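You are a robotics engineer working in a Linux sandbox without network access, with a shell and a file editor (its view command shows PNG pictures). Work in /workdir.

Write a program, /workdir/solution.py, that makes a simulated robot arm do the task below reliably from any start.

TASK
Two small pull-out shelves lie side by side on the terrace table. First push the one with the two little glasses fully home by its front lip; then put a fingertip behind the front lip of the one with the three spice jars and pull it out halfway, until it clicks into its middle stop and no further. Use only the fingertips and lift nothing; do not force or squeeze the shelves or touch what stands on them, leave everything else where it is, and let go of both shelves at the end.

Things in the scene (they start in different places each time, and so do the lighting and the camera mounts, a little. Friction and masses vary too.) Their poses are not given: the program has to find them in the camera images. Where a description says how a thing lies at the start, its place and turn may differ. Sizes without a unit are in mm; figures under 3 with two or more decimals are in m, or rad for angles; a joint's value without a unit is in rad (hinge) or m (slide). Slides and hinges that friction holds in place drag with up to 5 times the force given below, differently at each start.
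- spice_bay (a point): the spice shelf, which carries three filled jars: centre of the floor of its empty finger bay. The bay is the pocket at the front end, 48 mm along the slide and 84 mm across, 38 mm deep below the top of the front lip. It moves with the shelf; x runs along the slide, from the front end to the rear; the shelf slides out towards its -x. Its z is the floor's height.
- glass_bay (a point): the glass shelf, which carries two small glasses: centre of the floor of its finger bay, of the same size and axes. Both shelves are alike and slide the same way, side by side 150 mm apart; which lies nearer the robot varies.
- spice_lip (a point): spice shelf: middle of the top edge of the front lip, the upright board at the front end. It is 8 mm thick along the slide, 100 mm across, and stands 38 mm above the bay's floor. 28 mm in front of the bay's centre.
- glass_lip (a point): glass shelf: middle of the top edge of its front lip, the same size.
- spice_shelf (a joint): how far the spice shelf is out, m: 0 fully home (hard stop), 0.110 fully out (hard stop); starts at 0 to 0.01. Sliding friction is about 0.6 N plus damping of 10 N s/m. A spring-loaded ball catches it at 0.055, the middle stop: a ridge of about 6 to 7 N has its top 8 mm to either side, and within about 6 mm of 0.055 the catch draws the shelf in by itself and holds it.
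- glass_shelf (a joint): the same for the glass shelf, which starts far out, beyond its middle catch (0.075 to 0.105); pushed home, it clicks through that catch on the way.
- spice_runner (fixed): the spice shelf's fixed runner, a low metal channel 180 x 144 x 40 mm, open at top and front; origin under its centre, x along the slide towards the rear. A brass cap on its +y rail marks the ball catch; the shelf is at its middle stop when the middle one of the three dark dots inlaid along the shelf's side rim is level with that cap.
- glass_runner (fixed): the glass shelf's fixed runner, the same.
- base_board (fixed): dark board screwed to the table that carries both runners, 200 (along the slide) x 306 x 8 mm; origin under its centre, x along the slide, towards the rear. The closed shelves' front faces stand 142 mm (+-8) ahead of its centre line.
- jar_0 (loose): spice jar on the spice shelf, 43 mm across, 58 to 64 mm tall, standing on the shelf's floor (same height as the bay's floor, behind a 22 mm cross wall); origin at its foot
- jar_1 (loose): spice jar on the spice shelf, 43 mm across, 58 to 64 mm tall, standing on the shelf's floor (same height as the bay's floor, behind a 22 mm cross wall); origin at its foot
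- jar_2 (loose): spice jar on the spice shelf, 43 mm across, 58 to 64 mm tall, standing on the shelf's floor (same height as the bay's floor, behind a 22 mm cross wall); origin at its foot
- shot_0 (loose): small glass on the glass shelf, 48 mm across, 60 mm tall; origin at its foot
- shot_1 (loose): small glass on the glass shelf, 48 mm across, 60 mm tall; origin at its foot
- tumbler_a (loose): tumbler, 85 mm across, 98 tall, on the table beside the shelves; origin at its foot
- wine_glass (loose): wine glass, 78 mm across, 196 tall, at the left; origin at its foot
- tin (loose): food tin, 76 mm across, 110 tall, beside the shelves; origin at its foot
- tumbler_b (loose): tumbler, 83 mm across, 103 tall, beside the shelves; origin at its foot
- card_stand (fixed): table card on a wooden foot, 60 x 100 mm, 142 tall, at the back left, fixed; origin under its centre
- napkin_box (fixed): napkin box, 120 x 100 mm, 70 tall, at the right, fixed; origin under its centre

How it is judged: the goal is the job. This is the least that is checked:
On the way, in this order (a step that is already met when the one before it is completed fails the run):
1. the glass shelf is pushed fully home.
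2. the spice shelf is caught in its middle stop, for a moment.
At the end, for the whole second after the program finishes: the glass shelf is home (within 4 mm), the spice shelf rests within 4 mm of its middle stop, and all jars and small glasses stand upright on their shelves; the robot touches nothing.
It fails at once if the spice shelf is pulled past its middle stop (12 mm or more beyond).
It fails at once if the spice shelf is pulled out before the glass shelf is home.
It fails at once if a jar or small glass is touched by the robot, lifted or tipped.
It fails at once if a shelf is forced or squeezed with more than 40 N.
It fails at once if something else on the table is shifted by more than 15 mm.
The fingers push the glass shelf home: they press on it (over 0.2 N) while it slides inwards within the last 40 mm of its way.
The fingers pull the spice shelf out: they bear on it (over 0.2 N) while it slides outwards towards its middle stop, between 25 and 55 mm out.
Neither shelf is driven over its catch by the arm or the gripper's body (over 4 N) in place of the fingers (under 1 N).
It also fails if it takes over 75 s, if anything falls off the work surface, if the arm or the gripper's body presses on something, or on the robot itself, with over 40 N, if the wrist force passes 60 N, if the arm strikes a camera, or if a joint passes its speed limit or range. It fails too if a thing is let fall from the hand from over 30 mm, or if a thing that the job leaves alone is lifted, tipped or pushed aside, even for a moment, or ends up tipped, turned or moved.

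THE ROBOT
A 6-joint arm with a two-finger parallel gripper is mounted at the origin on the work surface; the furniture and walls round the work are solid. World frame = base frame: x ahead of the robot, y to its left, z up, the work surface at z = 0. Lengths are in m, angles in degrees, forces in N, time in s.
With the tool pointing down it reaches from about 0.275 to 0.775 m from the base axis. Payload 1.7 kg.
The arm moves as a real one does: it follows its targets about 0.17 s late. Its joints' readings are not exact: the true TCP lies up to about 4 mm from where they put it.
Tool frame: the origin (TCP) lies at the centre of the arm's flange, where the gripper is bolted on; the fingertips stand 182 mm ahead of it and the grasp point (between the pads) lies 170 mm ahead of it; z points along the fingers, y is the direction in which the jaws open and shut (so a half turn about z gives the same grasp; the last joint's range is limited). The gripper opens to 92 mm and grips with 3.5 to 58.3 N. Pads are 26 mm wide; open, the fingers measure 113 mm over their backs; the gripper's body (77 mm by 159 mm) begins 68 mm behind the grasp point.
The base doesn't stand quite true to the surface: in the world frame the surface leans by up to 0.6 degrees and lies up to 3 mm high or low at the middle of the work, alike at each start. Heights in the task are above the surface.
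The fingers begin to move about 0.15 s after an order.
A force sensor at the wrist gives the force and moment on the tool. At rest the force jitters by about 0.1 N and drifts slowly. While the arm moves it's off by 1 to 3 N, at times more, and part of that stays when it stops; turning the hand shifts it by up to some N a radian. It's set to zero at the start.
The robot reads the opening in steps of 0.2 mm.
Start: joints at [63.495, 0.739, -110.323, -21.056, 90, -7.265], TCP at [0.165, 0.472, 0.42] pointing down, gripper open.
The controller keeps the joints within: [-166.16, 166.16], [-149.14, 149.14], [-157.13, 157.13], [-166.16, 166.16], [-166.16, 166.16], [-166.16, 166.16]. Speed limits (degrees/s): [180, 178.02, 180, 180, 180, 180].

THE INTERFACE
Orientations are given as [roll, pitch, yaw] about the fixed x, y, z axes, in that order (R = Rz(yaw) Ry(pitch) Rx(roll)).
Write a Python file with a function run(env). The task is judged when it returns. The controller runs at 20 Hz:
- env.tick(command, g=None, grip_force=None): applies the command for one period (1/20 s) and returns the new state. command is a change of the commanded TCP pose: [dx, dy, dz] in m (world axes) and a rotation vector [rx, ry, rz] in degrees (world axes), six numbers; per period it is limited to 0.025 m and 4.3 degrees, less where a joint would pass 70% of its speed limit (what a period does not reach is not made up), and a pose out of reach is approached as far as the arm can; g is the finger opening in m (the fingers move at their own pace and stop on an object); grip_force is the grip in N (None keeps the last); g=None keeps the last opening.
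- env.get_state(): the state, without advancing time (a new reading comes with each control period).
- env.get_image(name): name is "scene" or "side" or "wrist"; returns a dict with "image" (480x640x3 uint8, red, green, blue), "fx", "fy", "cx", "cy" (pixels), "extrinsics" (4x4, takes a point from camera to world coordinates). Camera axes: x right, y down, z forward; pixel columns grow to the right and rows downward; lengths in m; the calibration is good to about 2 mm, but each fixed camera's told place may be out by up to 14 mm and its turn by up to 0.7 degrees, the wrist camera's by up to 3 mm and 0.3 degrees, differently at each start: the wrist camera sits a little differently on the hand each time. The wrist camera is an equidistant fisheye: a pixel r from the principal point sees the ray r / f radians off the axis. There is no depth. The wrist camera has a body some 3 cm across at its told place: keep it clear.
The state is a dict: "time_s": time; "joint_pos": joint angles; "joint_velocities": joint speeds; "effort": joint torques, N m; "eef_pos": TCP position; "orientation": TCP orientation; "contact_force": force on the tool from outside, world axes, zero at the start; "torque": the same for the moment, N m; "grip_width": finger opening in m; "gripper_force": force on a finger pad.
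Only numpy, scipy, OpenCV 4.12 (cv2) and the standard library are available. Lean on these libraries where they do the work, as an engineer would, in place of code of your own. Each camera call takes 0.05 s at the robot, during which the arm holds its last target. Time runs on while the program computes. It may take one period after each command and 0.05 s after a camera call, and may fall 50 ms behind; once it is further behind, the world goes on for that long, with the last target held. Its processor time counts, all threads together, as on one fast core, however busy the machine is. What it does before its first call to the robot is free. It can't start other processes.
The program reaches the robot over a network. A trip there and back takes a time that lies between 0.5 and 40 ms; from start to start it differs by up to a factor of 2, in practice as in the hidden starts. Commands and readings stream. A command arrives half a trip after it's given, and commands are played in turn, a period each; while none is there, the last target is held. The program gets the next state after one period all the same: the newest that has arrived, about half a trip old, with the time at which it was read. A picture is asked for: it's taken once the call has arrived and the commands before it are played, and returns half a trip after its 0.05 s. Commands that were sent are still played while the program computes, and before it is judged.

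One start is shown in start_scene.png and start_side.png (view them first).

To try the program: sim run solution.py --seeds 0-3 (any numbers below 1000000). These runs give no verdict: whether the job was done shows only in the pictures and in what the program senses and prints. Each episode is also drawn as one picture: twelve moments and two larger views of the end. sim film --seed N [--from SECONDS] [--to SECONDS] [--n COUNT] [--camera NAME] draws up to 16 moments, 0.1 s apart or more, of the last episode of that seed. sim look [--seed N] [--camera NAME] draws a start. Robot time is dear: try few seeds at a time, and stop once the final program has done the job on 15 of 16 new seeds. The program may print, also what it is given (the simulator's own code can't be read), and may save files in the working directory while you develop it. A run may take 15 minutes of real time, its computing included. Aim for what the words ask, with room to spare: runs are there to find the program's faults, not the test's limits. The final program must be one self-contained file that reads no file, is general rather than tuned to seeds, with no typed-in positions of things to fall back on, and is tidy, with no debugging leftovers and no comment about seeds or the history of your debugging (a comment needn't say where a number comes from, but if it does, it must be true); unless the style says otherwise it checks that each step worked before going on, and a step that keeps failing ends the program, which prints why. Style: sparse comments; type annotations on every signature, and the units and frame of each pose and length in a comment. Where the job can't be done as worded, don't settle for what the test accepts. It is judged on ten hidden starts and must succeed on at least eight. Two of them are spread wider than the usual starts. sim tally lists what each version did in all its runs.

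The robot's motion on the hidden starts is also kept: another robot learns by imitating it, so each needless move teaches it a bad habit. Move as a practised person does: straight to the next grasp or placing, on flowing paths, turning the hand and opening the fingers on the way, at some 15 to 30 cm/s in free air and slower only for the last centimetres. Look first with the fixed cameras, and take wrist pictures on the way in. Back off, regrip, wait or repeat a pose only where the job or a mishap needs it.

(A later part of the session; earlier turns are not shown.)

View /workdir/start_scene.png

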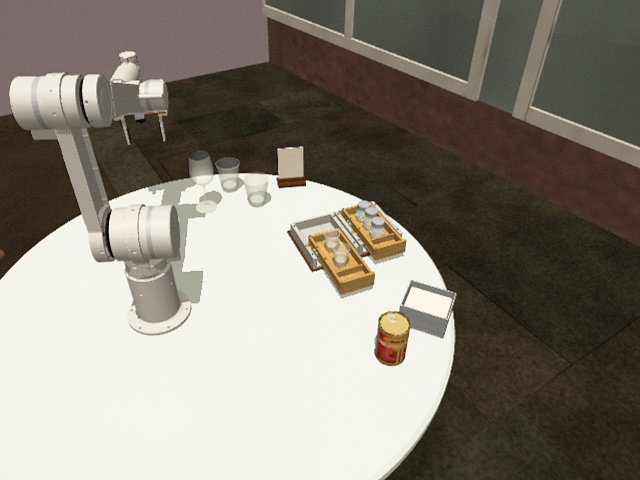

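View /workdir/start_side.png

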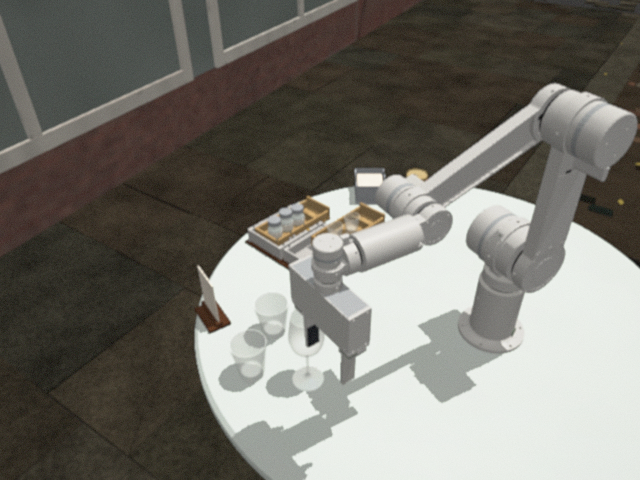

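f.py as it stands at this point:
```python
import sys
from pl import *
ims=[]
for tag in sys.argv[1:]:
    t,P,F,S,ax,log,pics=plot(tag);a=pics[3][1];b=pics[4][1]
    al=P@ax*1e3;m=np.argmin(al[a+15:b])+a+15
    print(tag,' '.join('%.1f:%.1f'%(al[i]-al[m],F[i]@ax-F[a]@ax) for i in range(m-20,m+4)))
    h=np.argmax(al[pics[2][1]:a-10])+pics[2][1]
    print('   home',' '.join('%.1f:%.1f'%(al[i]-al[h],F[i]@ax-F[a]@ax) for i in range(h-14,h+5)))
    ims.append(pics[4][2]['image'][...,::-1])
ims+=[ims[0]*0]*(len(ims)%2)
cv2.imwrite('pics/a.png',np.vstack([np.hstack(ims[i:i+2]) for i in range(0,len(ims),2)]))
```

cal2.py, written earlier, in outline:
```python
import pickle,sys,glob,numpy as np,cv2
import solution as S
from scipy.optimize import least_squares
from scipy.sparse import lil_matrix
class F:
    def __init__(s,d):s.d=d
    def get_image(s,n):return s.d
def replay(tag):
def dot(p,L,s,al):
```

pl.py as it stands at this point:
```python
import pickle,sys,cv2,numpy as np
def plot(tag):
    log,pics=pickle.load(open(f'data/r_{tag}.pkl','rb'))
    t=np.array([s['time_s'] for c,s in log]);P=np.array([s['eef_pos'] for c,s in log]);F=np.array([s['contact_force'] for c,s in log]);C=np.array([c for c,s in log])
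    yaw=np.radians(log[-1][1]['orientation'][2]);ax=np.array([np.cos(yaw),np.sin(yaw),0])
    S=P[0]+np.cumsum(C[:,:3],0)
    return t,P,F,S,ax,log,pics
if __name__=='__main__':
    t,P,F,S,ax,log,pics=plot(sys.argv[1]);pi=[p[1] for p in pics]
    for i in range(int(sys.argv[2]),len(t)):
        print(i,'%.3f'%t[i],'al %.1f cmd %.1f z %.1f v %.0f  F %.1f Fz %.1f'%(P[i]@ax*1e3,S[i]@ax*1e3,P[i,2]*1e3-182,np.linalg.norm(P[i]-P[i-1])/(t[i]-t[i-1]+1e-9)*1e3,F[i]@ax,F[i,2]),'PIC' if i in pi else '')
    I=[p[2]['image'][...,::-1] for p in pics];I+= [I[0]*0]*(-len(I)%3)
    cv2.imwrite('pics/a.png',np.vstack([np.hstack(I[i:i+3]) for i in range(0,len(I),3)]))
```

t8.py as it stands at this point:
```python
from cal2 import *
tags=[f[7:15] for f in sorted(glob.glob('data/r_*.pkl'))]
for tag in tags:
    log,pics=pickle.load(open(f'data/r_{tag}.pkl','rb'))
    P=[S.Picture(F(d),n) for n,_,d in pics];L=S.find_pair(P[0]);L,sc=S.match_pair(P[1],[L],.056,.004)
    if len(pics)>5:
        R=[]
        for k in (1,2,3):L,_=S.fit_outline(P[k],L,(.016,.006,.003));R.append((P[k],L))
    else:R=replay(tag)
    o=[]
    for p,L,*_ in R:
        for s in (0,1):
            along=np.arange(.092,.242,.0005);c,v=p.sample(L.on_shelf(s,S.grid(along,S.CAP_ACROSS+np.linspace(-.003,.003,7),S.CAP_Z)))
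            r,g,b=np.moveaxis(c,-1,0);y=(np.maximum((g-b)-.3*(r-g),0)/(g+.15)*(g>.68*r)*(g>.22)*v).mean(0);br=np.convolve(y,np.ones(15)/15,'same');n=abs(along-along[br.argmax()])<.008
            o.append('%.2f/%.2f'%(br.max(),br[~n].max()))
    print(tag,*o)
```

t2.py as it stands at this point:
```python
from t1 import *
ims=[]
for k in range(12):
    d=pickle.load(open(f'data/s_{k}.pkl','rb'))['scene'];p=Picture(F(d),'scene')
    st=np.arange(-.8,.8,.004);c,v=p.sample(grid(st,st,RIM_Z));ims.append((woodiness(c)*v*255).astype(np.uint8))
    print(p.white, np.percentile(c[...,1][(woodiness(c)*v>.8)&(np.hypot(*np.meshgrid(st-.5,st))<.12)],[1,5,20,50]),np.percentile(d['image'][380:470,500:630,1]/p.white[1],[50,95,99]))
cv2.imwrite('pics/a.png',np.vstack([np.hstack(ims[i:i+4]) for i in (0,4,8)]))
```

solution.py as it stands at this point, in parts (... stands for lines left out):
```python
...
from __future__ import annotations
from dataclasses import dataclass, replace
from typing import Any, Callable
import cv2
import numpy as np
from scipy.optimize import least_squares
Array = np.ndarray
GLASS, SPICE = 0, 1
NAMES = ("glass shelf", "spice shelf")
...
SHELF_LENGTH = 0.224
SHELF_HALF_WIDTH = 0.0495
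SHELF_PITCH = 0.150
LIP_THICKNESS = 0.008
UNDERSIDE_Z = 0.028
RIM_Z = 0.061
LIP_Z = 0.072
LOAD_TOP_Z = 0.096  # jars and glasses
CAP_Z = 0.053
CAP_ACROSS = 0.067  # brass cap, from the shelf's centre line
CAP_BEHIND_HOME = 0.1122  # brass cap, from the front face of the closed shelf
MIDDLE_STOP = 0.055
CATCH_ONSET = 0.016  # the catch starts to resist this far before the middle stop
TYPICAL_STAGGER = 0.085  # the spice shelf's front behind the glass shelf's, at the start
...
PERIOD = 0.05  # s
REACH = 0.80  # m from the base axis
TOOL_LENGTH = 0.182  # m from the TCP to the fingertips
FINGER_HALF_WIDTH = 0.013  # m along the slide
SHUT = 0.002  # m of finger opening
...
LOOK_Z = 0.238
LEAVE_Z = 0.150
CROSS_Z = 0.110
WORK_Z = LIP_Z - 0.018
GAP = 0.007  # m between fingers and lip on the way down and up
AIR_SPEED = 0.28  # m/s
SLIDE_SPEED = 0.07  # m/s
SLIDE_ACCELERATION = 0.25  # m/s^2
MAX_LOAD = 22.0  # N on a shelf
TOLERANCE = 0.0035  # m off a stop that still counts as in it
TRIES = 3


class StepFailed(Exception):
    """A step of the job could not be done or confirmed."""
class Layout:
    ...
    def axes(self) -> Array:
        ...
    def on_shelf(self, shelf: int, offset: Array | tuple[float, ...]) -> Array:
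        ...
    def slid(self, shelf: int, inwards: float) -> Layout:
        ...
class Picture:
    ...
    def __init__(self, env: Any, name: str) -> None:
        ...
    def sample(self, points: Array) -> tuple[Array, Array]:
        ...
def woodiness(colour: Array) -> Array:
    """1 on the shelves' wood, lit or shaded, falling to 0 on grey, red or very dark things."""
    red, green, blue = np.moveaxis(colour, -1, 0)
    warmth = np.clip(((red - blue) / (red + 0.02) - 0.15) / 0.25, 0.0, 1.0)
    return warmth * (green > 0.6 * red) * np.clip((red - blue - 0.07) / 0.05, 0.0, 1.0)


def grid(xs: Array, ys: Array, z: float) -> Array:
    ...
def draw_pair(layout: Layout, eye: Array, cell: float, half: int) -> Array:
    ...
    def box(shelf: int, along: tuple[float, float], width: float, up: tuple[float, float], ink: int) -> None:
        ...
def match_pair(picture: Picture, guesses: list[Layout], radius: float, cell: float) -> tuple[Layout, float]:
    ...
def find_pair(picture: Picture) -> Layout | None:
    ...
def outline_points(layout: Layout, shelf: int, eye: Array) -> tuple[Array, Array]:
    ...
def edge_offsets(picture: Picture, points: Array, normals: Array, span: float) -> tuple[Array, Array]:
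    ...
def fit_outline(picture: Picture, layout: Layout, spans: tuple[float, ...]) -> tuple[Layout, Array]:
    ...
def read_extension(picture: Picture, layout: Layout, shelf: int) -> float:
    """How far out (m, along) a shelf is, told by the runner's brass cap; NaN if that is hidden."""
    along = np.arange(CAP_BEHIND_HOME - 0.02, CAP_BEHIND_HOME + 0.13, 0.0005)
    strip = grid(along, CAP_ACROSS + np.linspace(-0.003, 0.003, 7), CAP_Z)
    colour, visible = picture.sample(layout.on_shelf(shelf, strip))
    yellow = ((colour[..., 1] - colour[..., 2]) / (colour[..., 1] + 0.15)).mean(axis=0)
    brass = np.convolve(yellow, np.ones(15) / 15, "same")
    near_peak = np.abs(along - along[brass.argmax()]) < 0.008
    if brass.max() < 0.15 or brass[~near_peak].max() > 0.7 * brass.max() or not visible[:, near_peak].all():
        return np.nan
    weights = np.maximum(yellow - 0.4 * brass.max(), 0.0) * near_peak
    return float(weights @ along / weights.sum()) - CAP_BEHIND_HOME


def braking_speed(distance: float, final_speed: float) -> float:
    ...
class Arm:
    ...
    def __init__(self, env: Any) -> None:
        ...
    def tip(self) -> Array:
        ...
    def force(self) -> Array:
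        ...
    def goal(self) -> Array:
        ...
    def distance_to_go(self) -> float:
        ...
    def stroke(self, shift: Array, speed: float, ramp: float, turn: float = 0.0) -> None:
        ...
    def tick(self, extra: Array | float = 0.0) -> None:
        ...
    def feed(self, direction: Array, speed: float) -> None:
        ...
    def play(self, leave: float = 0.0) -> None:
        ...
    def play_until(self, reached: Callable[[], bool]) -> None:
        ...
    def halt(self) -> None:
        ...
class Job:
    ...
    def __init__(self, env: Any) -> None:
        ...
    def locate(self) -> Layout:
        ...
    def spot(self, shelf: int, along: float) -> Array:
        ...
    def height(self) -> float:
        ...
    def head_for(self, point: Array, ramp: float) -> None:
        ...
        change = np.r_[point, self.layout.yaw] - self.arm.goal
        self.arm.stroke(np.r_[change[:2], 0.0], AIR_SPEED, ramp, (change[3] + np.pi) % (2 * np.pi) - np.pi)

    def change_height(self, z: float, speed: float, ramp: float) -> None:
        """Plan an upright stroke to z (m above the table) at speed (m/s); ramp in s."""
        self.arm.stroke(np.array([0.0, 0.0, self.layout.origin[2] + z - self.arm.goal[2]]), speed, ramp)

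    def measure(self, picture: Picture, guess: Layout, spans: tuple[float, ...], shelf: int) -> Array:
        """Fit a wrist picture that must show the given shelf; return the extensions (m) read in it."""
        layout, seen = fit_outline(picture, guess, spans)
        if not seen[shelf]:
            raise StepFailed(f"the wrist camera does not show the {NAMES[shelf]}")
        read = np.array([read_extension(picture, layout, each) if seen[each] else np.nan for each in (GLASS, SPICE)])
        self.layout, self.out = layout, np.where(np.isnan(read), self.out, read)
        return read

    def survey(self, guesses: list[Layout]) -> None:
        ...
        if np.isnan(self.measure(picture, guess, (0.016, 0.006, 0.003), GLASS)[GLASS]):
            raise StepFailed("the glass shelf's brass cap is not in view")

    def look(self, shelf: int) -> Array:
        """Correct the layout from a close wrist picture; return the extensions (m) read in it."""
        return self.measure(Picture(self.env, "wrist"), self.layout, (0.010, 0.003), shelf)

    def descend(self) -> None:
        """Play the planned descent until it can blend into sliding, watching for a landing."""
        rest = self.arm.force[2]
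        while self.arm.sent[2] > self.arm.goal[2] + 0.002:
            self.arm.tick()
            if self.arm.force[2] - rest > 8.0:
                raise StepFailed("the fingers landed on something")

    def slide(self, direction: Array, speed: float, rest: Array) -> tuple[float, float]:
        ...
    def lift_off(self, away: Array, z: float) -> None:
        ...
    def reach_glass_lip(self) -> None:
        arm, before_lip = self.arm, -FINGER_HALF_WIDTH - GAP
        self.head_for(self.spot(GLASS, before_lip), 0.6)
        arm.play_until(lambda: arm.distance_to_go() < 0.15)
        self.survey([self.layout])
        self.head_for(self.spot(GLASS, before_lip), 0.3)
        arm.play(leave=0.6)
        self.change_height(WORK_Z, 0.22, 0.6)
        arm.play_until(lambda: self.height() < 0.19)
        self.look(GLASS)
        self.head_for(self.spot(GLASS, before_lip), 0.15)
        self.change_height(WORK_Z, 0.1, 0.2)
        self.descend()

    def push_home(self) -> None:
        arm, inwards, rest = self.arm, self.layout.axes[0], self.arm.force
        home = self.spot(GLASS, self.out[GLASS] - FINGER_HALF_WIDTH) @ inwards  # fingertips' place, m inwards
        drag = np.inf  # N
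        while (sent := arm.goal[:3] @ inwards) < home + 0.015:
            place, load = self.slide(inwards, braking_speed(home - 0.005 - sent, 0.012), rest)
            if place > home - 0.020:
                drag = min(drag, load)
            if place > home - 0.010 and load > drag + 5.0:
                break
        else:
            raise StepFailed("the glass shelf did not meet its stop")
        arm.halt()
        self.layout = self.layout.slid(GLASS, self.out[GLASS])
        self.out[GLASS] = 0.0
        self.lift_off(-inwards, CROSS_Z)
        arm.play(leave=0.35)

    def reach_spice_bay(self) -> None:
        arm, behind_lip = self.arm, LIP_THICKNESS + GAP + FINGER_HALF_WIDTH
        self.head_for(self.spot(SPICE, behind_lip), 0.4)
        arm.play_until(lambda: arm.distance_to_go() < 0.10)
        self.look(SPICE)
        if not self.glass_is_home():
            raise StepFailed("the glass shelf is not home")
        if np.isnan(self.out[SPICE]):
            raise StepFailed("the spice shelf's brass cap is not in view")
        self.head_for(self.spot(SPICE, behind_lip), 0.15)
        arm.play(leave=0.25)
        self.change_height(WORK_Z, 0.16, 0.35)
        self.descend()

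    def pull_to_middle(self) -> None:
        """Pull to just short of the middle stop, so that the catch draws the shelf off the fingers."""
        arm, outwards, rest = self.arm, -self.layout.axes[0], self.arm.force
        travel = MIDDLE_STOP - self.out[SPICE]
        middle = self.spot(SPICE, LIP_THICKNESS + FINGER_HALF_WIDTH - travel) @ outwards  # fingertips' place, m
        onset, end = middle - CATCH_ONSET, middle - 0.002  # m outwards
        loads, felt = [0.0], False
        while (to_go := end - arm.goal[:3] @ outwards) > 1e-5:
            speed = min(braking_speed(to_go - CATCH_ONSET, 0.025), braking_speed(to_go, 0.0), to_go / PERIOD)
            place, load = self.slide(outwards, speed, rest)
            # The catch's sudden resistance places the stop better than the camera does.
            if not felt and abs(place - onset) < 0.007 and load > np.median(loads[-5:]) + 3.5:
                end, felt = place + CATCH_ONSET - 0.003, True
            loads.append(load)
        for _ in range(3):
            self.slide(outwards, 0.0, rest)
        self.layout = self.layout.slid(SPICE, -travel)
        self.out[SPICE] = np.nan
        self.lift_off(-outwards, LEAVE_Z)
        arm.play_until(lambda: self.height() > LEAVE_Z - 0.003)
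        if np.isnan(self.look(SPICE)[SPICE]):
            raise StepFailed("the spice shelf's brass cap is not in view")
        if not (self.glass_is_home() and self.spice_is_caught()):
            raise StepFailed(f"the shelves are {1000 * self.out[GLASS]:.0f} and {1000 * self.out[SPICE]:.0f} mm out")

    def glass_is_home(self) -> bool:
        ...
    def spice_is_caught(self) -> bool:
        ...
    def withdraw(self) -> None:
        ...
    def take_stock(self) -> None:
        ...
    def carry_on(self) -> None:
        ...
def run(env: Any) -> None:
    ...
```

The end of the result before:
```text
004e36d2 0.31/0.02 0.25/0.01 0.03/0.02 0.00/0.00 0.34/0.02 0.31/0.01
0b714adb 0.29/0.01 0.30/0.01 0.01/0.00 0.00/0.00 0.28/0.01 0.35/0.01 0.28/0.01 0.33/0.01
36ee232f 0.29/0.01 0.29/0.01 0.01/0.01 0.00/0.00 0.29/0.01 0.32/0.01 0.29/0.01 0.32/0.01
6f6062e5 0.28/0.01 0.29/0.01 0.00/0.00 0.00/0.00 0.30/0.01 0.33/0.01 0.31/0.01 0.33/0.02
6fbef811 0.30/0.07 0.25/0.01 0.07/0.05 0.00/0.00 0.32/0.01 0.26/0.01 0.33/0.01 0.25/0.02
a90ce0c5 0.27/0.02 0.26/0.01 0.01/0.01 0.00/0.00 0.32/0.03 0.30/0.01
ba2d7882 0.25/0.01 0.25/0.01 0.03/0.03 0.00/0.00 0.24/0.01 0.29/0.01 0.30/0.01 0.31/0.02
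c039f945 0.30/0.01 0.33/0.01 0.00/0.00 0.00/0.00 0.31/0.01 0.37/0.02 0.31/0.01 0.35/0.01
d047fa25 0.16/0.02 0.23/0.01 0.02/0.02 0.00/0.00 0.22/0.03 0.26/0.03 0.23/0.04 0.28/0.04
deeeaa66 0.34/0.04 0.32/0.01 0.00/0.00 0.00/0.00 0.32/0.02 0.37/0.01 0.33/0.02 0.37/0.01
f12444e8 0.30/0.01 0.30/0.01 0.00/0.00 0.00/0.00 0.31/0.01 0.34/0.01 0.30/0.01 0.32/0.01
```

```bash
cd /workdir; python3 - <<'E'
s=open('solution.py').read()
def rep(a,b):
    global s
    assert s.count(a)==1,a
    s=s.replace(a,b)
rep("""    yellow = ((colour[..., 1] - colour[..., 2]) / (colour[..., 1] + 0.15)).mean(axis=0)
""","""    red, green, blue = np.moveaxis(colour, -1, 0)
    not_board = (green > 0.68 * red) & (green > 0.22)  # the base board is redder and darker than brass
    yellow = (np.maximum(green - blue - 0.3 * (red - green), 0.0) / (green + 0.15) * not_board).mean(axis=0)
""")
rep("brass.max() < 0.15 or","brass.max() < 0.1 or")
a=s.index("    def measure(");b=s.index("    def descend(")
s=s[:a]+'''    def align(self, picture: Picture, guess: Layout, spans: tuple[float, ...], shelf: int) -> Array:
        """Fit the layout to a wrist picture that must show the given shelf; tell which shelves it shows."""
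        layout, seen = fit_outline(picture, guess, spans)
        if not seen[shelf]:
            raise StepFailed(f"the wrist camera does not show the {NAMES[shelf]}")
        self.layout = layout
        return seen

    def read_caps(self, picture: Picture, seen: Array) -> None:
        """Update how far out the shelves are, wherever the picture shows both shelf and cap."""
        for shelf in np.flatnonzero(seen):
            if np.isfinite(out := read_extension(picture, self.layout, shelf)):
                self.out[shelf] = out

    def need_extension(self, shelf: int) -> None:
        if np.isnan(self.out[shelf]):
            raise StepFailed(f"the {NAMES[shelf]}'s brass cap is not in view")

    def survey(self, guesses: list[Layout]) -> None:
        """Place shelves and runners from a wrist picture taken high above them."""
        picture = Picture(self.env, "wrist")
        guess, score = match_pair(picture, guesses, 0.056, 0.004)
        if score < 0.5:
            raise StepFailed("the wrist camera does not show the shelves")
        self.arm.tick()
        self.read_caps(picture, self.align(picture, guess, WIDE_SEARCH, GLASS))
        self.need_extension(GLASS)

    def inspect_spice(self) -> None:
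        """Measure the spice shelf from close by and confirm that the glass shelf is home."""
        picture = Picture(self.env, "wrist")
        self.read_caps(picture, self.align(picture, self.layout, NARROW_SEARCH, SPICE))
        if not self.glass_is_home():
            raise StepFailed(f"the glass shelf is {1000 * self.out[GLASS]:.0f} mm out")
        self.need_extension(SPICE)

'''+s[b:]
rep("        self.look(GLASS)\n",'        self.align(Picture(self.env, "wrist"), self.layout, NARROW_SEARCH, GLASS)\n')
rep("""        self.look(SPICE)
        if not self.glass_is_home():
            raise StepFailed("the glass shelf is not home")
        if np.isnan(self.out[SPICE]):
            raise StepFailed("the spice shelf's brass cap is not in view")
""","        self.inspect_spice()\n")
rep("""        if np.isnan(self.look(SPICE)[SPICE]):
            raise StepFailed("the spice shelf's brass cap is not in view")
        if not (self.glass_is_home() and self.spice_is_caught()):
            raise StepFailed(f"the shelves are {1000 * self.out[GLASS]:.0f} and {1000 * self.out[SPICE]:.0f} mm out")
""","""        self.inspect_spice()
        if not self.spice_is_caught():
            raise StepFailed(f"the spice shelf is {1000 * self.out[SPICE]:.0f} mm out")
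""")
rep("TRIES = 3\n","""TRIES = 3

# How far from the expected outline the wood's edges are sought in each round of a fit, m.
WIDE_SEARCH = (0.016, 0.006, 0.003)
NARROW_SEARCH = (0.010, 0.003)
""")
rep("MAX_LOAD = 22.0  # N on a shelf","MAX_LOAD = 27.0  # N on the fingers")
rep("home - 0.005 - sent, 0.012), rest)","home - 0.005 - sent, 0.010), rest)")
rep("load > drag + 5.0","load > drag + 4.5")
rep("""            if not felt and abs(place - onset) < 0.007 and load > np.median(loads[-5:]) + 3.5:
""","""            near_catch = abs(place - onset) < 0.007 and place > middle - travel + 0.006
            if near_catch and not felt and load > np.median(loads[-5:]) + 3.5:
""")
open('solution.py','w').write(s)
h=open('harness.txt').read().split('_m=Job')[0]+'''_m=Job.read_caps
def _rc(self,p,seen):
    _m(self,p,seen)
    print(' t%.1f'%self.arm.state['time_s'],seen,'out',(self.out*1e3).round(1),'yaw %.2f'%np.degrees(self.layout.yaw),'dz %.1f'%(self.layout.origin[2]*1e3))
Job.read_caps=_rc
'''
open('harness.txt','w').write(h)
open('inj.py','w').write(s+h+'''
_p=Job.pull_to_middle
_n=[0]
def _pull(self):
    _n[0]+=1
    if _n[0]==1: self.out[SPICE]+=0.022
    _p(self)
Job.pull_to_middle=_pull
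''')
E
cat solution.py harness.txt > dev.py; sim run dev.py --seeds 106,147; sim run inj.py --seeds 7
```

```text
seed 106: ran (12.17 s)
  peaks (forces smoothed over 0.04 s; joint_speed as a share of its limit): {'wrist_N': 17.31, 'joint_speed': 0.34}
  printed:
     t3.0 [ True  True] out [84.4  1.4] yaw 116.82 dz 0.3
     t7.3 [ True  True] out [0.6 1.5] yaw 116.92 dz -0.0
     t10.8 [ True  True] out [ 0.3 55.2] yaw 117.08 dz 0.7
    Done: glass shelf 0.3 mm out, spice shelf 55.2 mm out.
    tag a90ce0c5
seed 147: ran (12.37 s)
  peaks (forces smoothed over 0.04 s; joint_speed as a share of its limit): {'wrist_N': 10.66, 'joint_speed': 0.31}
  printed:
     t3.3 [ True  True] out [77.1 -0.8] yaw 76.00 dz -1.7
     t7.6 [ True  True] out [0.8 0.1] yaw 76.01 dz -2.7
     t11.0 [ True  True] out [-0.2 54.1] yaw 76.00 dz -1.3
    Done: glass shelf -0.2 mm out, spice shelf 54.1 mm out.
    tag 004e36d2
seed 106 drawn, picture: /workdir/pics/film_26_106.png
seed 147 drawn, picture: /workdir/pics/film_26_147.png
2 run
seed 7: ran (17.77 s)
  peaks (forces smoothed over 0.04 s; joint_speed as a share of its limit): {'wrist_N': 11.42, 'joint_speed': 0.3}
  printed:
     t2.9 [ True  True] out [89.9  4.1] yaw 95.59 dz 2.6
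     t7.4 [ True  True] out [-0.5  4.9] yaw 95.55 dz 0.2
     t10.4 [ True  True] out [ 0.4 31.4] yaw 95.58 dz -1.5
    Try 1 failed: the spice shelf is 31 mm out.
     t12.2 [ True  True] out [-0.  30.4] yaw 95.59 dz 0.3
     t12.2 [ True  True] out [ 0.  30.3] yaw 95.60 dz 0.3
     t16.4 [ True  True] out [ 0.  56.5] yaw 95.55 dz -1.3
    Done: glass shelf 0.0 mm out, spice shelf 56.5 mm out.
    tag bd1dce35
seed 7 drawn, picture: /workdir/pics/film_27_7.png
1 run
```

View /workdir/pics/film_26_147.png

```bash
cd /workdir; python3 f.py a90ce0c5 004e36d2; sim film --seed 147 --from 4.2 --to 10.8 --n 16 --camera side; sed -n '/^class Job/,$p' solution.py; awk 'length>120' solution.py
```

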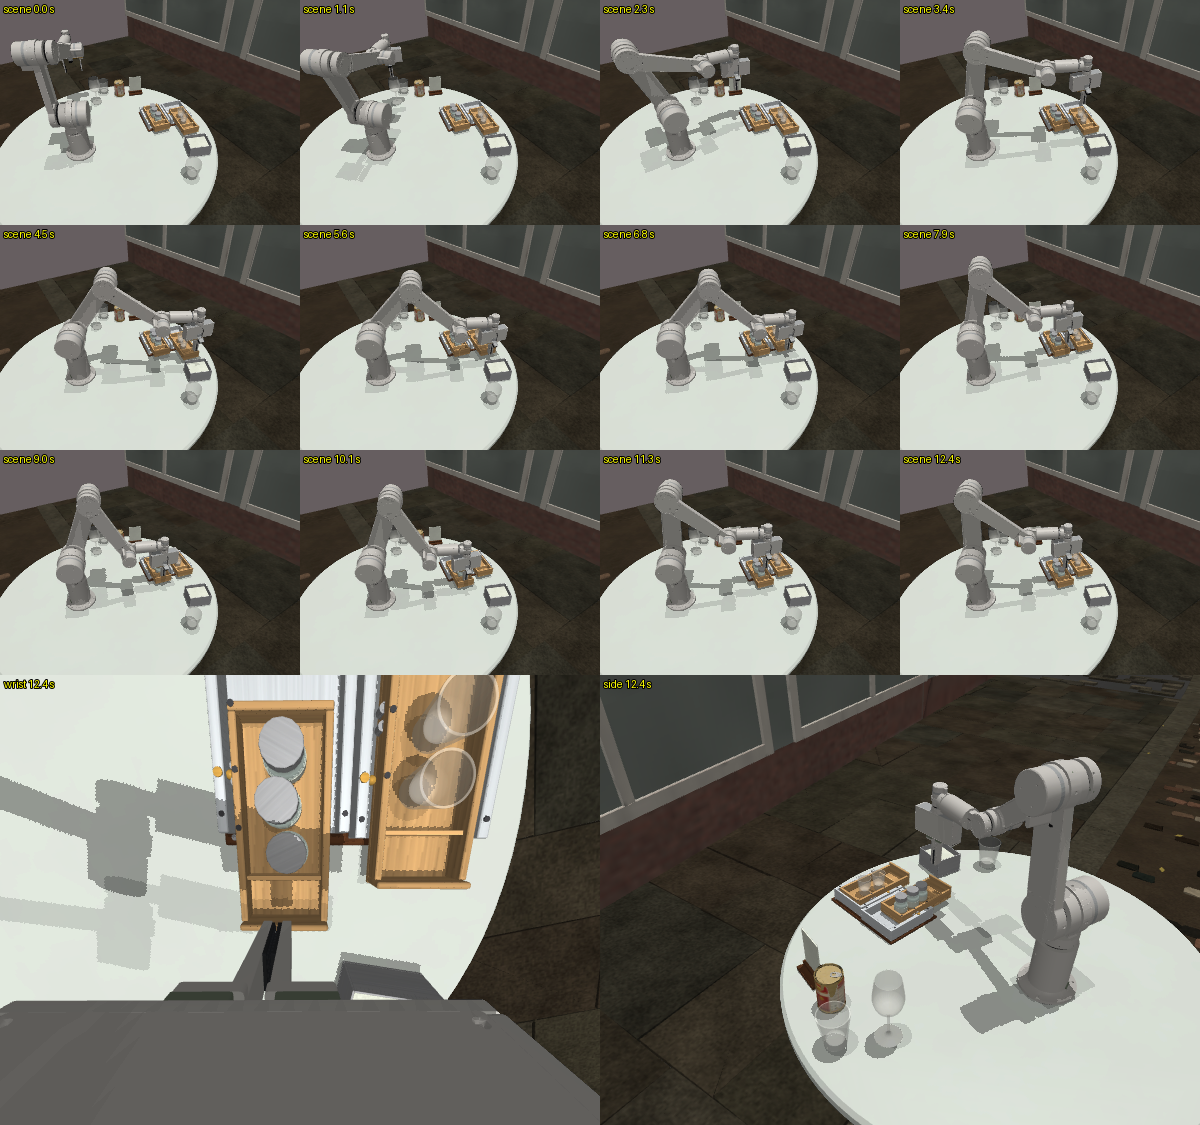

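```text
a90ce0c5 27.2:1.7 24.2:1.4 21.6:1.7 19.6:1.4 17.9:1.0 16.5:1.4 15.2:1.5 13.9:1.5 12.9:7.3 11.8:6.7 10.5:5.1 9.2:4.1 7.8:3.1 6.4:1.7 4.9:1.1 3.5:0.2 2.2:0.1 1.1:0.1 0.5:0.2 0.1:0.3 0.0:0.1 0.0:0.2 0.0:0.2 0.2:-0.2
   home -11.1:-2.6 -8.4:-2.5 -6.3:-2.2 -4.8:-2.4 -3.9:-2.3 -3.2:-2.1 -2.6:-2.5 -2.1:-2.6 -1.5:-2.7 -1.0:-2.8 -0.5:-5.2 -0.3:-8.6 -0.1:-10.1 -0.0:-11.5 0.0:-11.7 -0.0:-11.6 -0.0:-7.8 -0.2:-4.6 -0.5:0.4
004e36d2 28.9:2.2 25.6:2.1 22.7:2.3 20.3:2.4 18.3:2.1 16.7:2.1 15.2:2.3 13.9:2.3 13.0:9.0 12.1:7.4 10.9:6.5 9.6:5.2 8.2:4.3 6.7:3.1 5.3:1.9 3.8:0.9 2.4:-0.3 1.2:-1.1 0.4:-1.2 0.0:-1.2 0.0:-1.1 0.0:-1.0 0.2:-1.7 1.2:-1.6
   home -6.9:-2.9 -5.3:-2.9 -4.3:-2.9 -3.5:-3.2 -3.0:-3.1 -2.4:-3.3 -1.9:-3.2 -1.4:-3.3 -0.9:-3.2 -0.4:-3.2 -0.1:-7.7 -0.1:-7.9 -0.0:-8.9 -0.0:-8.7 0.0:-8.5 -0.0:-8.7 -0.1:-4.3 -0.5:-1.3 -1.2:-0.9
picture: /workdir/pics/part_0_147.png
class Job:
    """The steps of the task, and what is known of the shelves so far."""

    def __init__(self, env: Any) -> None:
        self.env = env
        self.arm = Arm(env)
        self.layout = self.locate()
        self.out = np.full(2, np.nan)  # how far out each shelf is, m along the slide

    def locate(self) -> Layout:
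        for camera in ("scene", "side", "scene"):
            if layout := find_pair(Picture(self.env, camera)):
                return layout
        raise StepFailed("the fixed cameras do not show the shelves")

    def spot(self, shelf: int, along: float) -> Array:
        """World point (m) on the table under a shelf's centre line, along (m) behind its front face."""
        return self.layout.on_shelf(shelf, (along, 0.0, 0.0))

    def height(self) -> float:
        """Measured fingertip height above the table, m."""
        return self.arm.tip[2] - self.layout.origin[2]

    def head_for(self, point: Array, ramp: float) -> None:
        """Plan a level stroke to above a world point (m), squaring the hand to the slide; ramp in s."""
        change = np.r_[point, self.layout.yaw] - self.arm.goal
        self.arm.stroke(np.r_[change[:2], 0.0], AIR_SPEED, ramp, (change[3] + np.pi) % (2 * np.pi) - np.pi)

    def change_height(self, z: float, speed: float, ramp: float) -> None:
        """Plan an upright stroke to z (m above the table) at speed (m/s); ramp in s."""
        self.arm.stroke(np.array([0.0, 0.0, self.layout.origin[2] + z - self.arm.goal[2]]), speed, ramp)

    def align(self, picture: Picture, guess: Layout, spans: tuple[float, ...], shelf: int) -> Array:
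        """Fit the layout to a wrist picture that must show the given shelf; tell which shelves it shows."""
        layout, seen = fit_outline(picture, guess, spans)
        if not seen[shelf]:
            raise StepFailed(f"the wrist camera does not show the {NAMES[shelf]}")
        self.layout = layout
        return seen

    def read_caps(self, picture: Picture, seen: Array) -> None:
        """Update how far out the shelves are, wherever the picture shows both shelf and cap."""
        for shelf in np.flatnonzero(seen):
            if np.isfinite(out := read_extension(picture, self.layout, shelf)):
                self.out[shelf] = out

    def need_extension(self, shelf: int) -> None:
        if np.isnan(self.out[shelf]):
            raise StepFailed(f"the {NAMES[shelf]}'s brass cap is not in view")

    def survey(self, guesses: list[Layout]) -> None:
        """Place shelves and runners from a wrist picture taken high above them."""
        picture = Picture(self.env, "wrist")
        guess, score = match_pair(picture, guesses, 0.056, 0.004)
        if score < 0.5:
            raise StepFailed("the wrist camera does not show the shelves")
        self.arm.tick()
        self.read_caps(picture, self.align(picture, guess, WIDE_SEARCH, GLASS))
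        self.need_extension(GLASS)

    def inspect_spice(self) -> None:
        """Measure the spice shelf from close by and confirm that the glass shelf is home."""
        picture = Picture(self.env, "wrist")
        self.read_caps(picture, self.align(picture, self.layout, NARROW_SEARCH, SPICE))
        if not self.glass_is_home():
            raise StepFailed(f"the glass shelf is {1000 * self.out[GLASS]:.0f} mm out")
        self.need_extension(SPICE)

    def descend(self) -> None:
        """Play the planned descent until it can blend into sliding, watching for a landing."""
        rest = self.arm.force[2]
        while self.arm.sent[2] > self.arm.goal[2] + 0.002:
            self.arm.tick()
            if self.arm.force[2] - rest > 8.0:
                raise StepFailed("the fingers landed on something")

    def slide(self, direction: Array, speed: float, rest: Array) -> tuple[float, float]:
        """Feed for a period at speed (m/s); return place (m) and load (N over rest) in that world direction."""
        self.arm.feed(direction, speed)
        load = rest - self.arm.force
        if np.linalg.norm(load) > MAX_LOAD:
            raise StepFailed("the fingers are blocked")
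        return self.arm.tip @ direction, load @ direction

    def lift_off(self, away: Array, z: float) -> None:
        """Ease off the lip in the world direction away and start rising to z (m above the table)."""
        self.arm.stroke(GAP * away, 0.06, 0.1)
        self.arm.play(leave=0.1)
        self.change_height(z, 0.22, 0.3)

    def reach_glass_lip(self) -> None:
        arm, before_lip = self.arm, -FINGER_HALF_WIDTH - GAP
        self.head_for(self.spot(GLASS, before_lip), 0.6)
        arm.play_until(lambda: arm.distance_to_go() < 0.15)
        self.survey([self.layout])
        self.head_for(self.spot(GLASS, before_lip), 0.3)
        arm.play(leave=0.6)
        self.change_height(WORK_Z, 0.22, 0.6)
        arm.play_until(lambda: self.height() < 0.19)
        self.align(Picture(self.env, "wrist"), self.layout, NARROW_SEARCH, GLASS)
        self.head_for(self.spot(GLASS, before_lip), 0.15)
        self.change_height(WORK_Z, 0.1, 0.2)
        self.descend()

    def push_home(self) -> None:
        arm, inwards, rest = self.arm, self.layout.axes[0], self.arm.force
        home = self.spot(GLASS, self.out[GLASS] - FINGER_HALF_WIDTH) @ inwards  # fingertips' place, m inwards
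        drag = np.inf  # N
        while (sent := arm.goal[:3] @ inwards) < home + 0.015:
            place, load = self.slide(inwards, braking_speed(home - 0.005 - sent, 0.010), rest)
            if place > home - 0.020:
                drag = min(drag, load)
            if place > home - 0.010 and load > drag + 4.5:
                break
        else:
            raise StepFailed("the glass shelf did not meet its stop")
        arm.halt()
        self.layout = self.layout.slid(GLASS, self.out[GLASS])
        self.out[GLASS] = 0.0
        self.lift_off(-inwards, CROSS_Z)
        arm.play(leave=0.35)

    def reach_spice_bay(self) -> None:
        arm, behind_lip = self.arm, LIP_THICKNESS + GAP + FINGER_HALF_WIDTH
        self.head_for(self.spot(SPICE, behind_lip), 0.4)
        arm.play_until(lambda: arm.distance_to_go() < 0.10)
        self.inspect_spice()
        self.head_for(self.spot(SPICE, behind_lip), 0.15)
        arm.play(leave=0.25)
        self.change_height(WORK_Z, 0.16, 0.35)
        self.descend()

    def pull_to_middle(self) -> None:
        """Pull to just short of the middle stop, so that the catch draws the shelf off the fingers."""
        arm, outwards, rest = self.arm, -self.layout.axes[0], self.arm.force
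        travel = MIDDLE_STOP - self.out[SPICE]
        middle = self.spot(SPICE, LIP_THICKNESS + FINGER_HALF_WIDTH - travel) @ outwards  # fingertips' place, m
        onset, end = middle - CATCH_ONSET, middle - 0.002  # m outwards
        loads, felt = [0.0], False
        while (to_go := end - arm.goal[:3] @ outwards) > 1e-5:
            speed = min(braking_speed(to_go - CATCH_ONSET, 0.025), braking_speed(to_go, 0.0), to_go / PERIOD)
            place, load = self.slide(outwards, speed, rest)
            # The catch's sudden resistance places the stop better than the camera does.
            near_catch = abs(place - onset) < 0.007 and place > middle - travel + 0.006
            if near_catch and not felt and load > np.median(loads[-5:]) + 3.5:
                end, felt = place + CATCH_ONSET - 0.003, True
            loads.append(load)
        for _ in range(3):
            self.slide(outwards, 0.0, rest)
        self.layout = self.layout.slid(SPICE, -travel)
        self.out[SPICE] = np.nan
        self.lift_off(-outwards, LEAVE_Z)
        arm.play_until(lambda: self.height() > LEAVE_Z - 0.003)
        self.inspect_spice()
        if not self.spice_is_caught():
            raise StepFailed(f"the spice shelf is {1000 * self.out[SPICE]:.0f} mm out")

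    def glass_is_home(self) -> bool:
        return bool(self.out[GLASS] < TOLERANCE)

    def spice_is_caught(self) -> bool:
        return bool(abs(self.out[SPICE] - MIDDLE_STOP) < TOLERANCE)

    def withdraw(self) -> None:
        self.arm.halt()
        self.change_height(LOOK_Z, 0.22, 0.3)
        self.arm.play()

    def take_stock(self) -> None:
        """After a mishap, survey the shelves again from a standstill above them."""
        self.head_for((self.spot(GLASS, 0.045) + self.spot(SPICE, 0.045)) / 2, 0.4)
        self.arm.play()
        self.arm.play_until(lambda: self.arm.distance_to_go() < 0.004)
        self.out[:] = np.nan
        self.survey([self.layout.slid(GLASS, shift) for shift in np.arange(-0.10, 0.11, 0.01)])

    def carry_on(self) -> None:
        """Do whatever is still to do."""
        if not self.glass_is_home():
            self.reach_glass_lip()
            self.push_home()
        if self.out[SPICE] > MIDDLE_STOP + TOLERANCE:
            raise StepFailed("the spice shelf is beyond its middle stop")
        if not self.spice_is_caught():
            self.reach_spice_bay()
            self.pull_to_middle()


def run(env: Any) -> None:
    try:
        job = Job(env)
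    except StepFailed as why:
        print(f"Stopped: {why}.")
        return
    for attempt in range(1, TRIES + 1):
        try:
            if attempt > 1:
                job.take_stock()
            job.carry_on()
        except StepFailed as why:
            print(f"Try {attempt} failed: {why}.")
            job.withdraw()
        else:
            print(f"Done: glass shelf {1000 * job.out[GLASS]:.1f} mm out, spice shelf {1000 * job.out[SPICE]:.1f} mm out.")
            return
    print(f"Stopped after {TRIES} failed tries.")
            print(f"Done: glass shelf {1000 * job.out[GLASS]:.1f} mm out, spice shelf {1000 * job.out[SPICE]:.1f} mm out.")
```

View /workdir/pics/part_0_147.png

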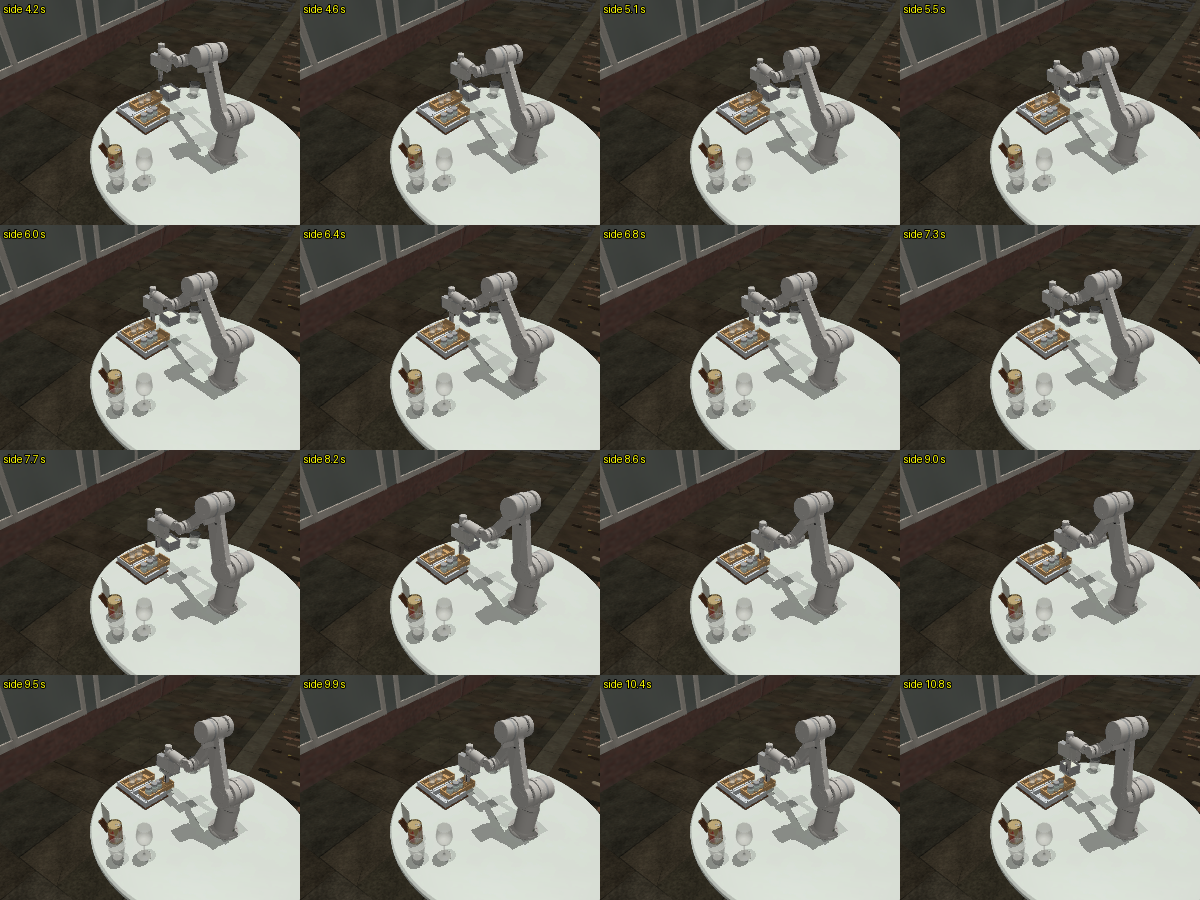

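```bash
cd /workdir; python3 - <<'E'
s=open('solution.py').read()
a='''            print(f"Done: glass shelf {1000 * job.out[GLASS]:.1f} mm out, spice shelf {1000 * job.out[SPICE]:.1f} mm out.")
'''
assert a in s
s=s.replace(a,'''            glass, spice = 1000 * job.out  # mm
            print(f"Done: glass shelf {glass:.1f} mm out, spice shelf {spice:.1f} mm out.")
''')
s=s.replace('''spans: tuple[float, ...], shelf: int) -> Array:
        """Fit the layout to a wrist picture that must show the given shelf; tell which shelves it shows."""''','''spans: tuple[float, ...], shelf: int) -> Array:
        """Fit the layout, within spans (m), to a wrist picture that must show shelf; tell which shelves it shows."""''')
open('solution.py','w').write(s)
E
cat > g.py <<'E'
from cal2 import *
from pl import plot
for tag in [f[7:15] for f in sorted(glob.glob('data/r_*.pkl'))]:
    t,P,Fo,Sx,ax,log,pics=plot(tag)
    if len(pics)!=5 or tag=='f12444e8':continue
    R=replay(tag);al=P@ax*1e3;a,b,c=[pics[i][1] for i in(2,3,4)]
    home=al[a:b-10].max()-.9;L=R[2][1]
    m=np.argmin(al[b+15:c])+b+15;f=Fo@ax;i=m-22+np.argmax(np.diff(f[m-23:m]))
    print(tag,'glass gap %.1f'%(7+home-(L.on_shelf(0,(-.013,0,0))@ax*1e3)),'bay gap %.1f'%(7-(al[i]+.7-L.on_shelf(1,(.021-(.039-R[2][2][1]),0,0))@ax*1e3)),'stop past onset %.1f'%(al[i]-al[m]))
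E
python3 g.py; sim run solution.py --seeds 2000-2007
```

```text
004e36d2 glass gap 6.0 bay gap 9.2 stop past onset 13.0
0b714adb glass gap 7.2 bay gap 6.3 stop past onset 13.1
36ee232f glass gap 6.9 bay gap 7.3 stop past onset 13.2
6f6062e5 glass gap 5.2 bay gap 8.3 stop past onset 13.0
6fbef811 glass gap 8.1 bay gap 7.7 stop past onset 12.8
a90ce0c5 glass gap 6.2 bay gap 10.0 stop past onset 12.9
ba2d7882 glass gap 4.6 bay gap 8.9 stop past onset 13.0
c039f945 glass gap 2.4 bay gap 11.2 stop past onset 13.2
d047fa25 glass gap 6.6 bay gap 7.6 stop past onset 13.4
deeeaa66 glass gap 4.9 bay gap 9.0 stop past onset 13.1
seed 2000: ran (11.97 s)
  peaks (forces smoothed over 0.04 s; joint_speed as a share of its limit): {'wrist_N': 10.91, 'joint_speed': 0.33}
  printed:
    Done: glass shelf -0.1 mm out, spice shelf 54.0 mm out.
seed 2001: ran (12.07 s)
  peaks (forces smoothed over 0.04 s; joint_speed as a share of its limit): {'wrist_N': 19.38, 'joint_speed': 0.31}
  printed:
    Done: glass shelf -0.2 mm out, spice shelf 56.3 mm out.
seed 2002: ran (11.87 s)
  peaks (forces smoothed over 0.04 s; joint_speed as a share of its limit): {'wrist_N': 9.96, 'joint_speed': 0.3}
  printed:
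    Done: glass shelf -0.1 mm out, spice shelf 56.3 mm out.
seed 2003: ran (12.52 s)
  peaks (forces smoothed over 0.04 s; joint_speed as a share of its limit): {'wrist_N': 13.28, 'joint_speed': 0.33}
  printed:
    Done: glass shelf -0.1 mm out, spice shelf 54.8 mm out.
seed 2004: ran (12.38 s)
  peaks (forces smoothed over 0.04 s; joint_speed as a share of its limit): {'wrist_N': 17.82, 'joint_speed': 0.3}
  printed:
    Done: glass shelf -0.2 mm out, spice shelf 56.1 mm out.
seed 2005: ran (12.47 s)
  peaks (forces smoothed over 0.04 s; joint_speed as a share of its limit): {'wrist_N': 14.03, 'joint_speed': 0.32}
  printed:
    Done: glass shelf -0.3 mm out, spice shelf 53.9 mm out.
seed 2006: ran (12.22 s)
  peaks (forces smoothed over 0.04 s; joint_speed as a share of its limit): {'wrist_N': 10.6, 'joint_speed': 0.34}
  printed:
    Done: glass shelf -0.3 mm out, spice shelf 54.5 mm out.
seed 2007: ran (12.37 s)
  peaks (forces smoothed over 0.04 s; joint_speed as a share of its limit): {'wrist_N': 11.93, 'joint_speed': 0.34}
  printed:
    Done: glass shelf -0.5 mm out, spice shelf 53.8 mm out.
seed 2000 drawn, picture: /workdir/pics/film_35_2000.png
seed 2001 drawn, picture: /workdir/pics/film_35_2001.png
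seed 2002 drawn, picture: /workdir/pics/film_35_2002.png
seed 2003 drawn, picture: /workdir/pics/film_35_2003.png
seed 2004 drawn, picture: /workdir/pics/film_35_2004.png
seed 2005 drawn, picture: /workdir/pics/film_35_2005.png
seed 2006 drawn, picture: /workdir/pics/film_35_2006.png
seed 2007 drawn, picture: /workdir/pics/film_35_2007.png
8 run
```

```bash
cd /workdir; sim run solution.py --seeds 2008-2015; sim tally; python3 - <<'E'
import cv2,glob,numpy as np
ims=[]
for s in range(2000,2016):
    im=cv2.imread(glob.glob(f'pics/film_*_{s}.png')[0])[675:965,70:520];im=im.copy();cv2.putText(im,str(s),(5,280),0,.7,(0,0,255),2);ims.append(im)
cv2.imwrite('pics/a.png',np.vstack([np.hstack(ims[i:i+4]) for i in range(0,16,4)]))
E
```

View /workdir/pics/a.png

```text
seed 2008: ran (12.26 s)
  peaks (forces smoothed over 0.04 s; joint_speed as a share of its limit): {'wrist_N': 14.61, 'joint_speed': 0.29}
  printed:
    Done: glass shelf -0.2 mm out, spice shelf 56.7 mm out.
seed 2009: ran (12.42 s)
  peaks (forces smoothed over 0.04 s; joint_speed as a share of its limit): {'wrist_N': 13.2, 'joint_speed': 0.31}
  printed:
    Done: glass shelf 0.1 mm out, spice shelf 57.3 mm out.
seed 2010: ran (12.02 s)
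  peaks (forces smoothed over 0.04 s; joint_speed as a share of its limit): {'wrist_N': 10.43, 'joint_speed': 0.29}
  printed:
    Done: glass shelf -0.4 mm out, spice shelf 53.8 mm out.
seed 2011: ran (12.57 s)
  peaks (forces smoothed over 0.04 s; joint_speed as a share of its limit): {'wrist_N': 13.22, 'joint_speed': 0.34}
  printed:
    Done: glass shelf -0.3 mm out, spice shelf 53.7 mm out.
seed 2012: ran (12.02 s)
  peaks (forces smoothed over 0.04 s; joint_speed as a share of its limit): {'wrist_N': 14.87, 'joint_speed': 0.31}
  printed:
    Done: glass shelf -0.3 mm out, spice shelf 56.0 mm out.
seed 2013: ran (11.92 s)
  peaks (forces smoothed over 0.04 s; joint_speed as a share of its limit): {'wrist_N': 13.4, 'joint_speed': 0.3}
  printed:
    Done: glass shelf -0.0 mm out, spice shelf 57.0 mm out.
seed 2014: ran (12.07 s)
  peaks (forces smoothed over 0.04 s; joint_speed as a share of its limit): {'wrist_N': 11.42, 'joint_speed': 0.31}
  printed:
    Done: glass shelf -0.4 mm out, spice shelf 53.6 mm out.
seed 2015: ran (12.27 s, 0.05 s of it while the program computed)
  peaks (forces smoothed over 0.04 s; joint_speed as a share of its limit): {'wrist_N': 14.04, 'joint_speed': 0.33}
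  printed:
    Done: glass shelf -0.1 mm out, spice shelf 54.8 mm out.
seed 2008 drawn, picture: /workdir/pics/film_43_2008.png
seed 2009 drawn, picture: /workdir/pics/film_43_2009.png
seed 2010 drawn, picture: /workdir/pics/film_43_2010.png
seed 2011 drawn, picture: /workdir/pics/film_43_2011.png
seed 2012 drawn, picture: /workdir/pics/film_43_2012.png
seed 2013 drawn, picture: /workdir/pics/film_43_2013.png
seed 2014 drawn, picture: /workdir/pics/film_43_2014.png
seed 2015 drawn, picture: /workdir/pics/film_43_2015.png
8 run
version 1, cap.py: 12 runs, on seeds 0-11; peak wrist force 0 N, highest fall 0 mm, largest shift of a thing to be left alone 0 mm
version 2, cap2.py: 1 runs, on seeds 0; peak wrist force 1 N, highest fall 0 mm, largest shift of a thing to be left alone 0 mm
version 3, dev.py: 1 runs, on seeds 0; peak wrist force 11 N, highest fall 0 mm, largest shift of a thing to be left alone 0 mm
version 4, dev.py: 4 runs, on seeds 1-4; peak wrist force 16 N, highest fall 0 mm, largest shift of a thing to be left alone 0 mm
version 5, dev.py: 6 runs, on seeds 103,106,113,141,147,153; peak wrist force 20 N, highest fall 0 mm, largest shift of a thing to be left alone 0 mm
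version 6, dev.py: 2 runs, on seeds 106,147; peak wrist force 17 N, highest fall 0 mm, largest shift of a thing to be left alone 0 mm
version 7, inj.py: 1 runs, on seeds 7; peak wrist force 11 N, highest fall 0 mm, largest shift of a thing to be left alone 0 mm
version 8, solution.py as it stands: 16 runs, on seeds 2000-2015; peak wrist force 19 N, highest fall 0 mm, largest shift of a thing to be left alone 0 mm
```

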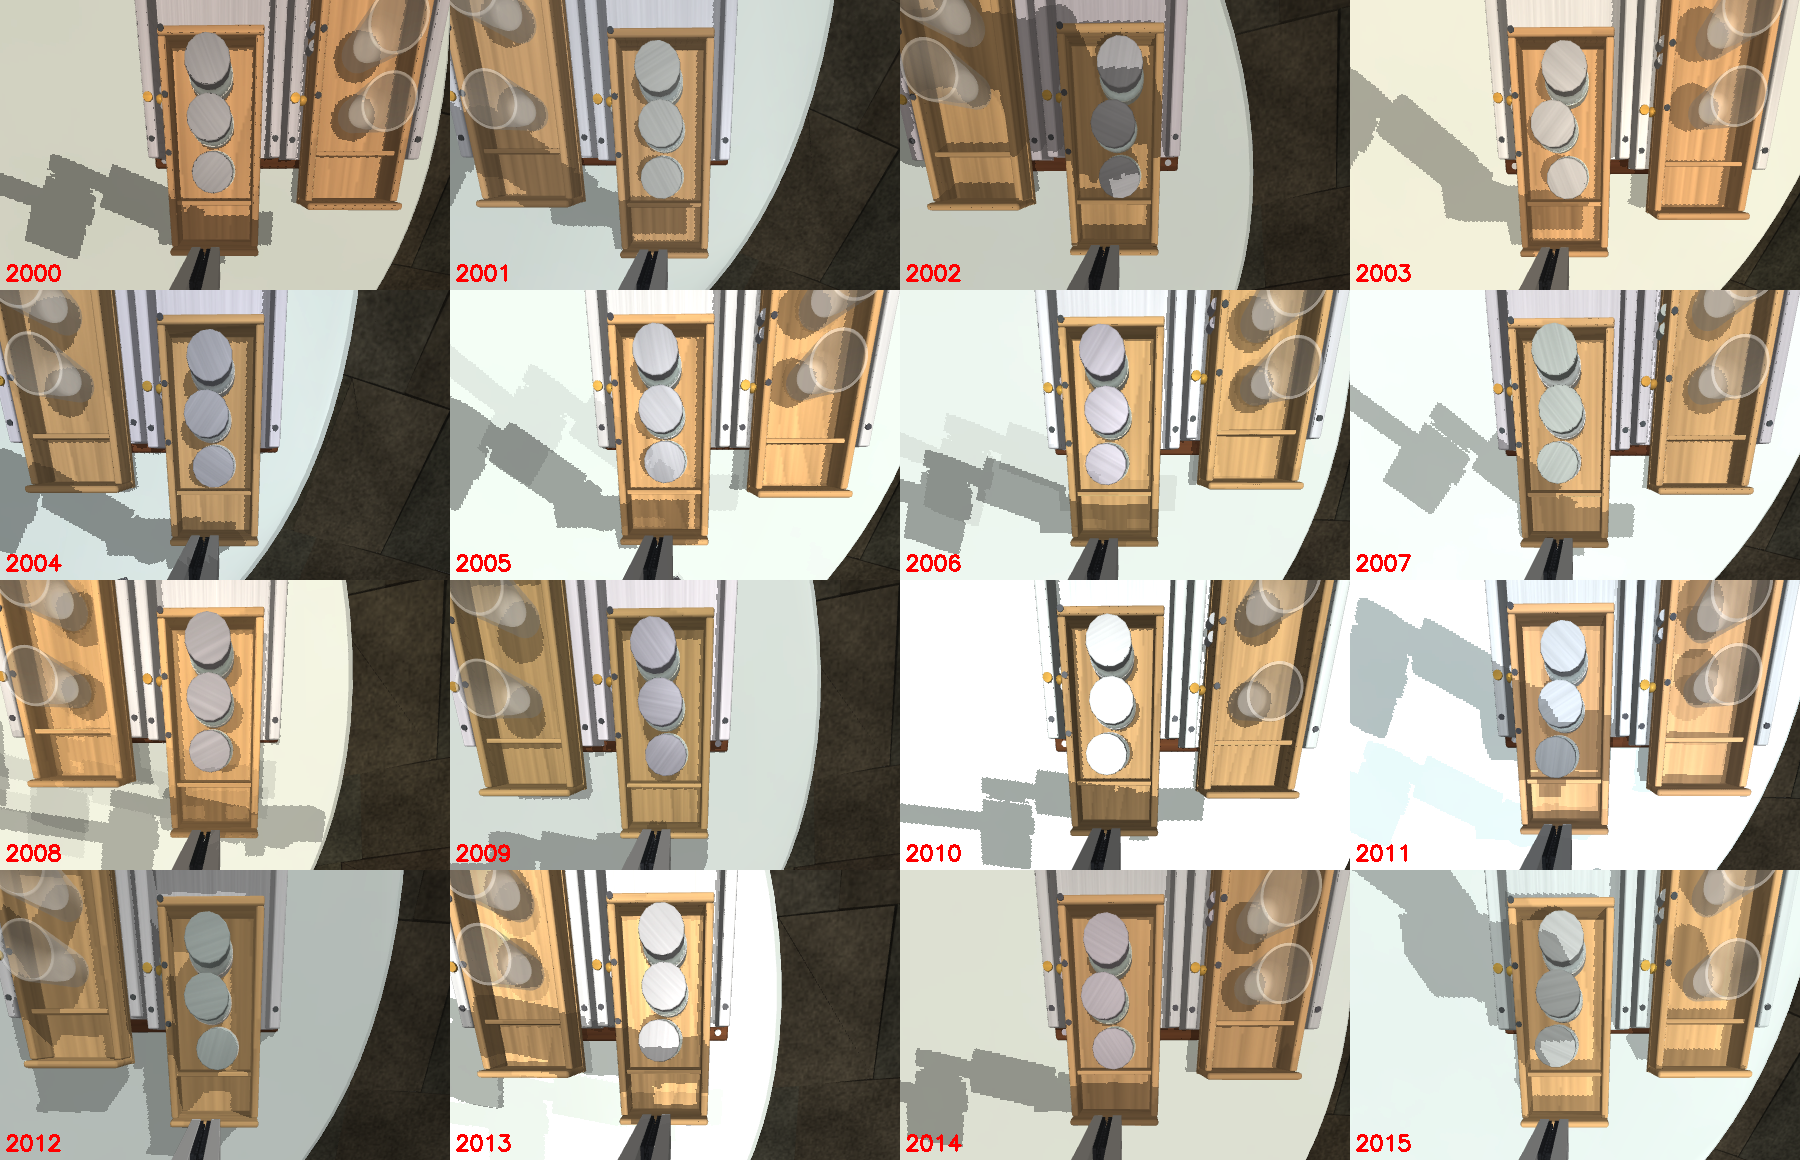

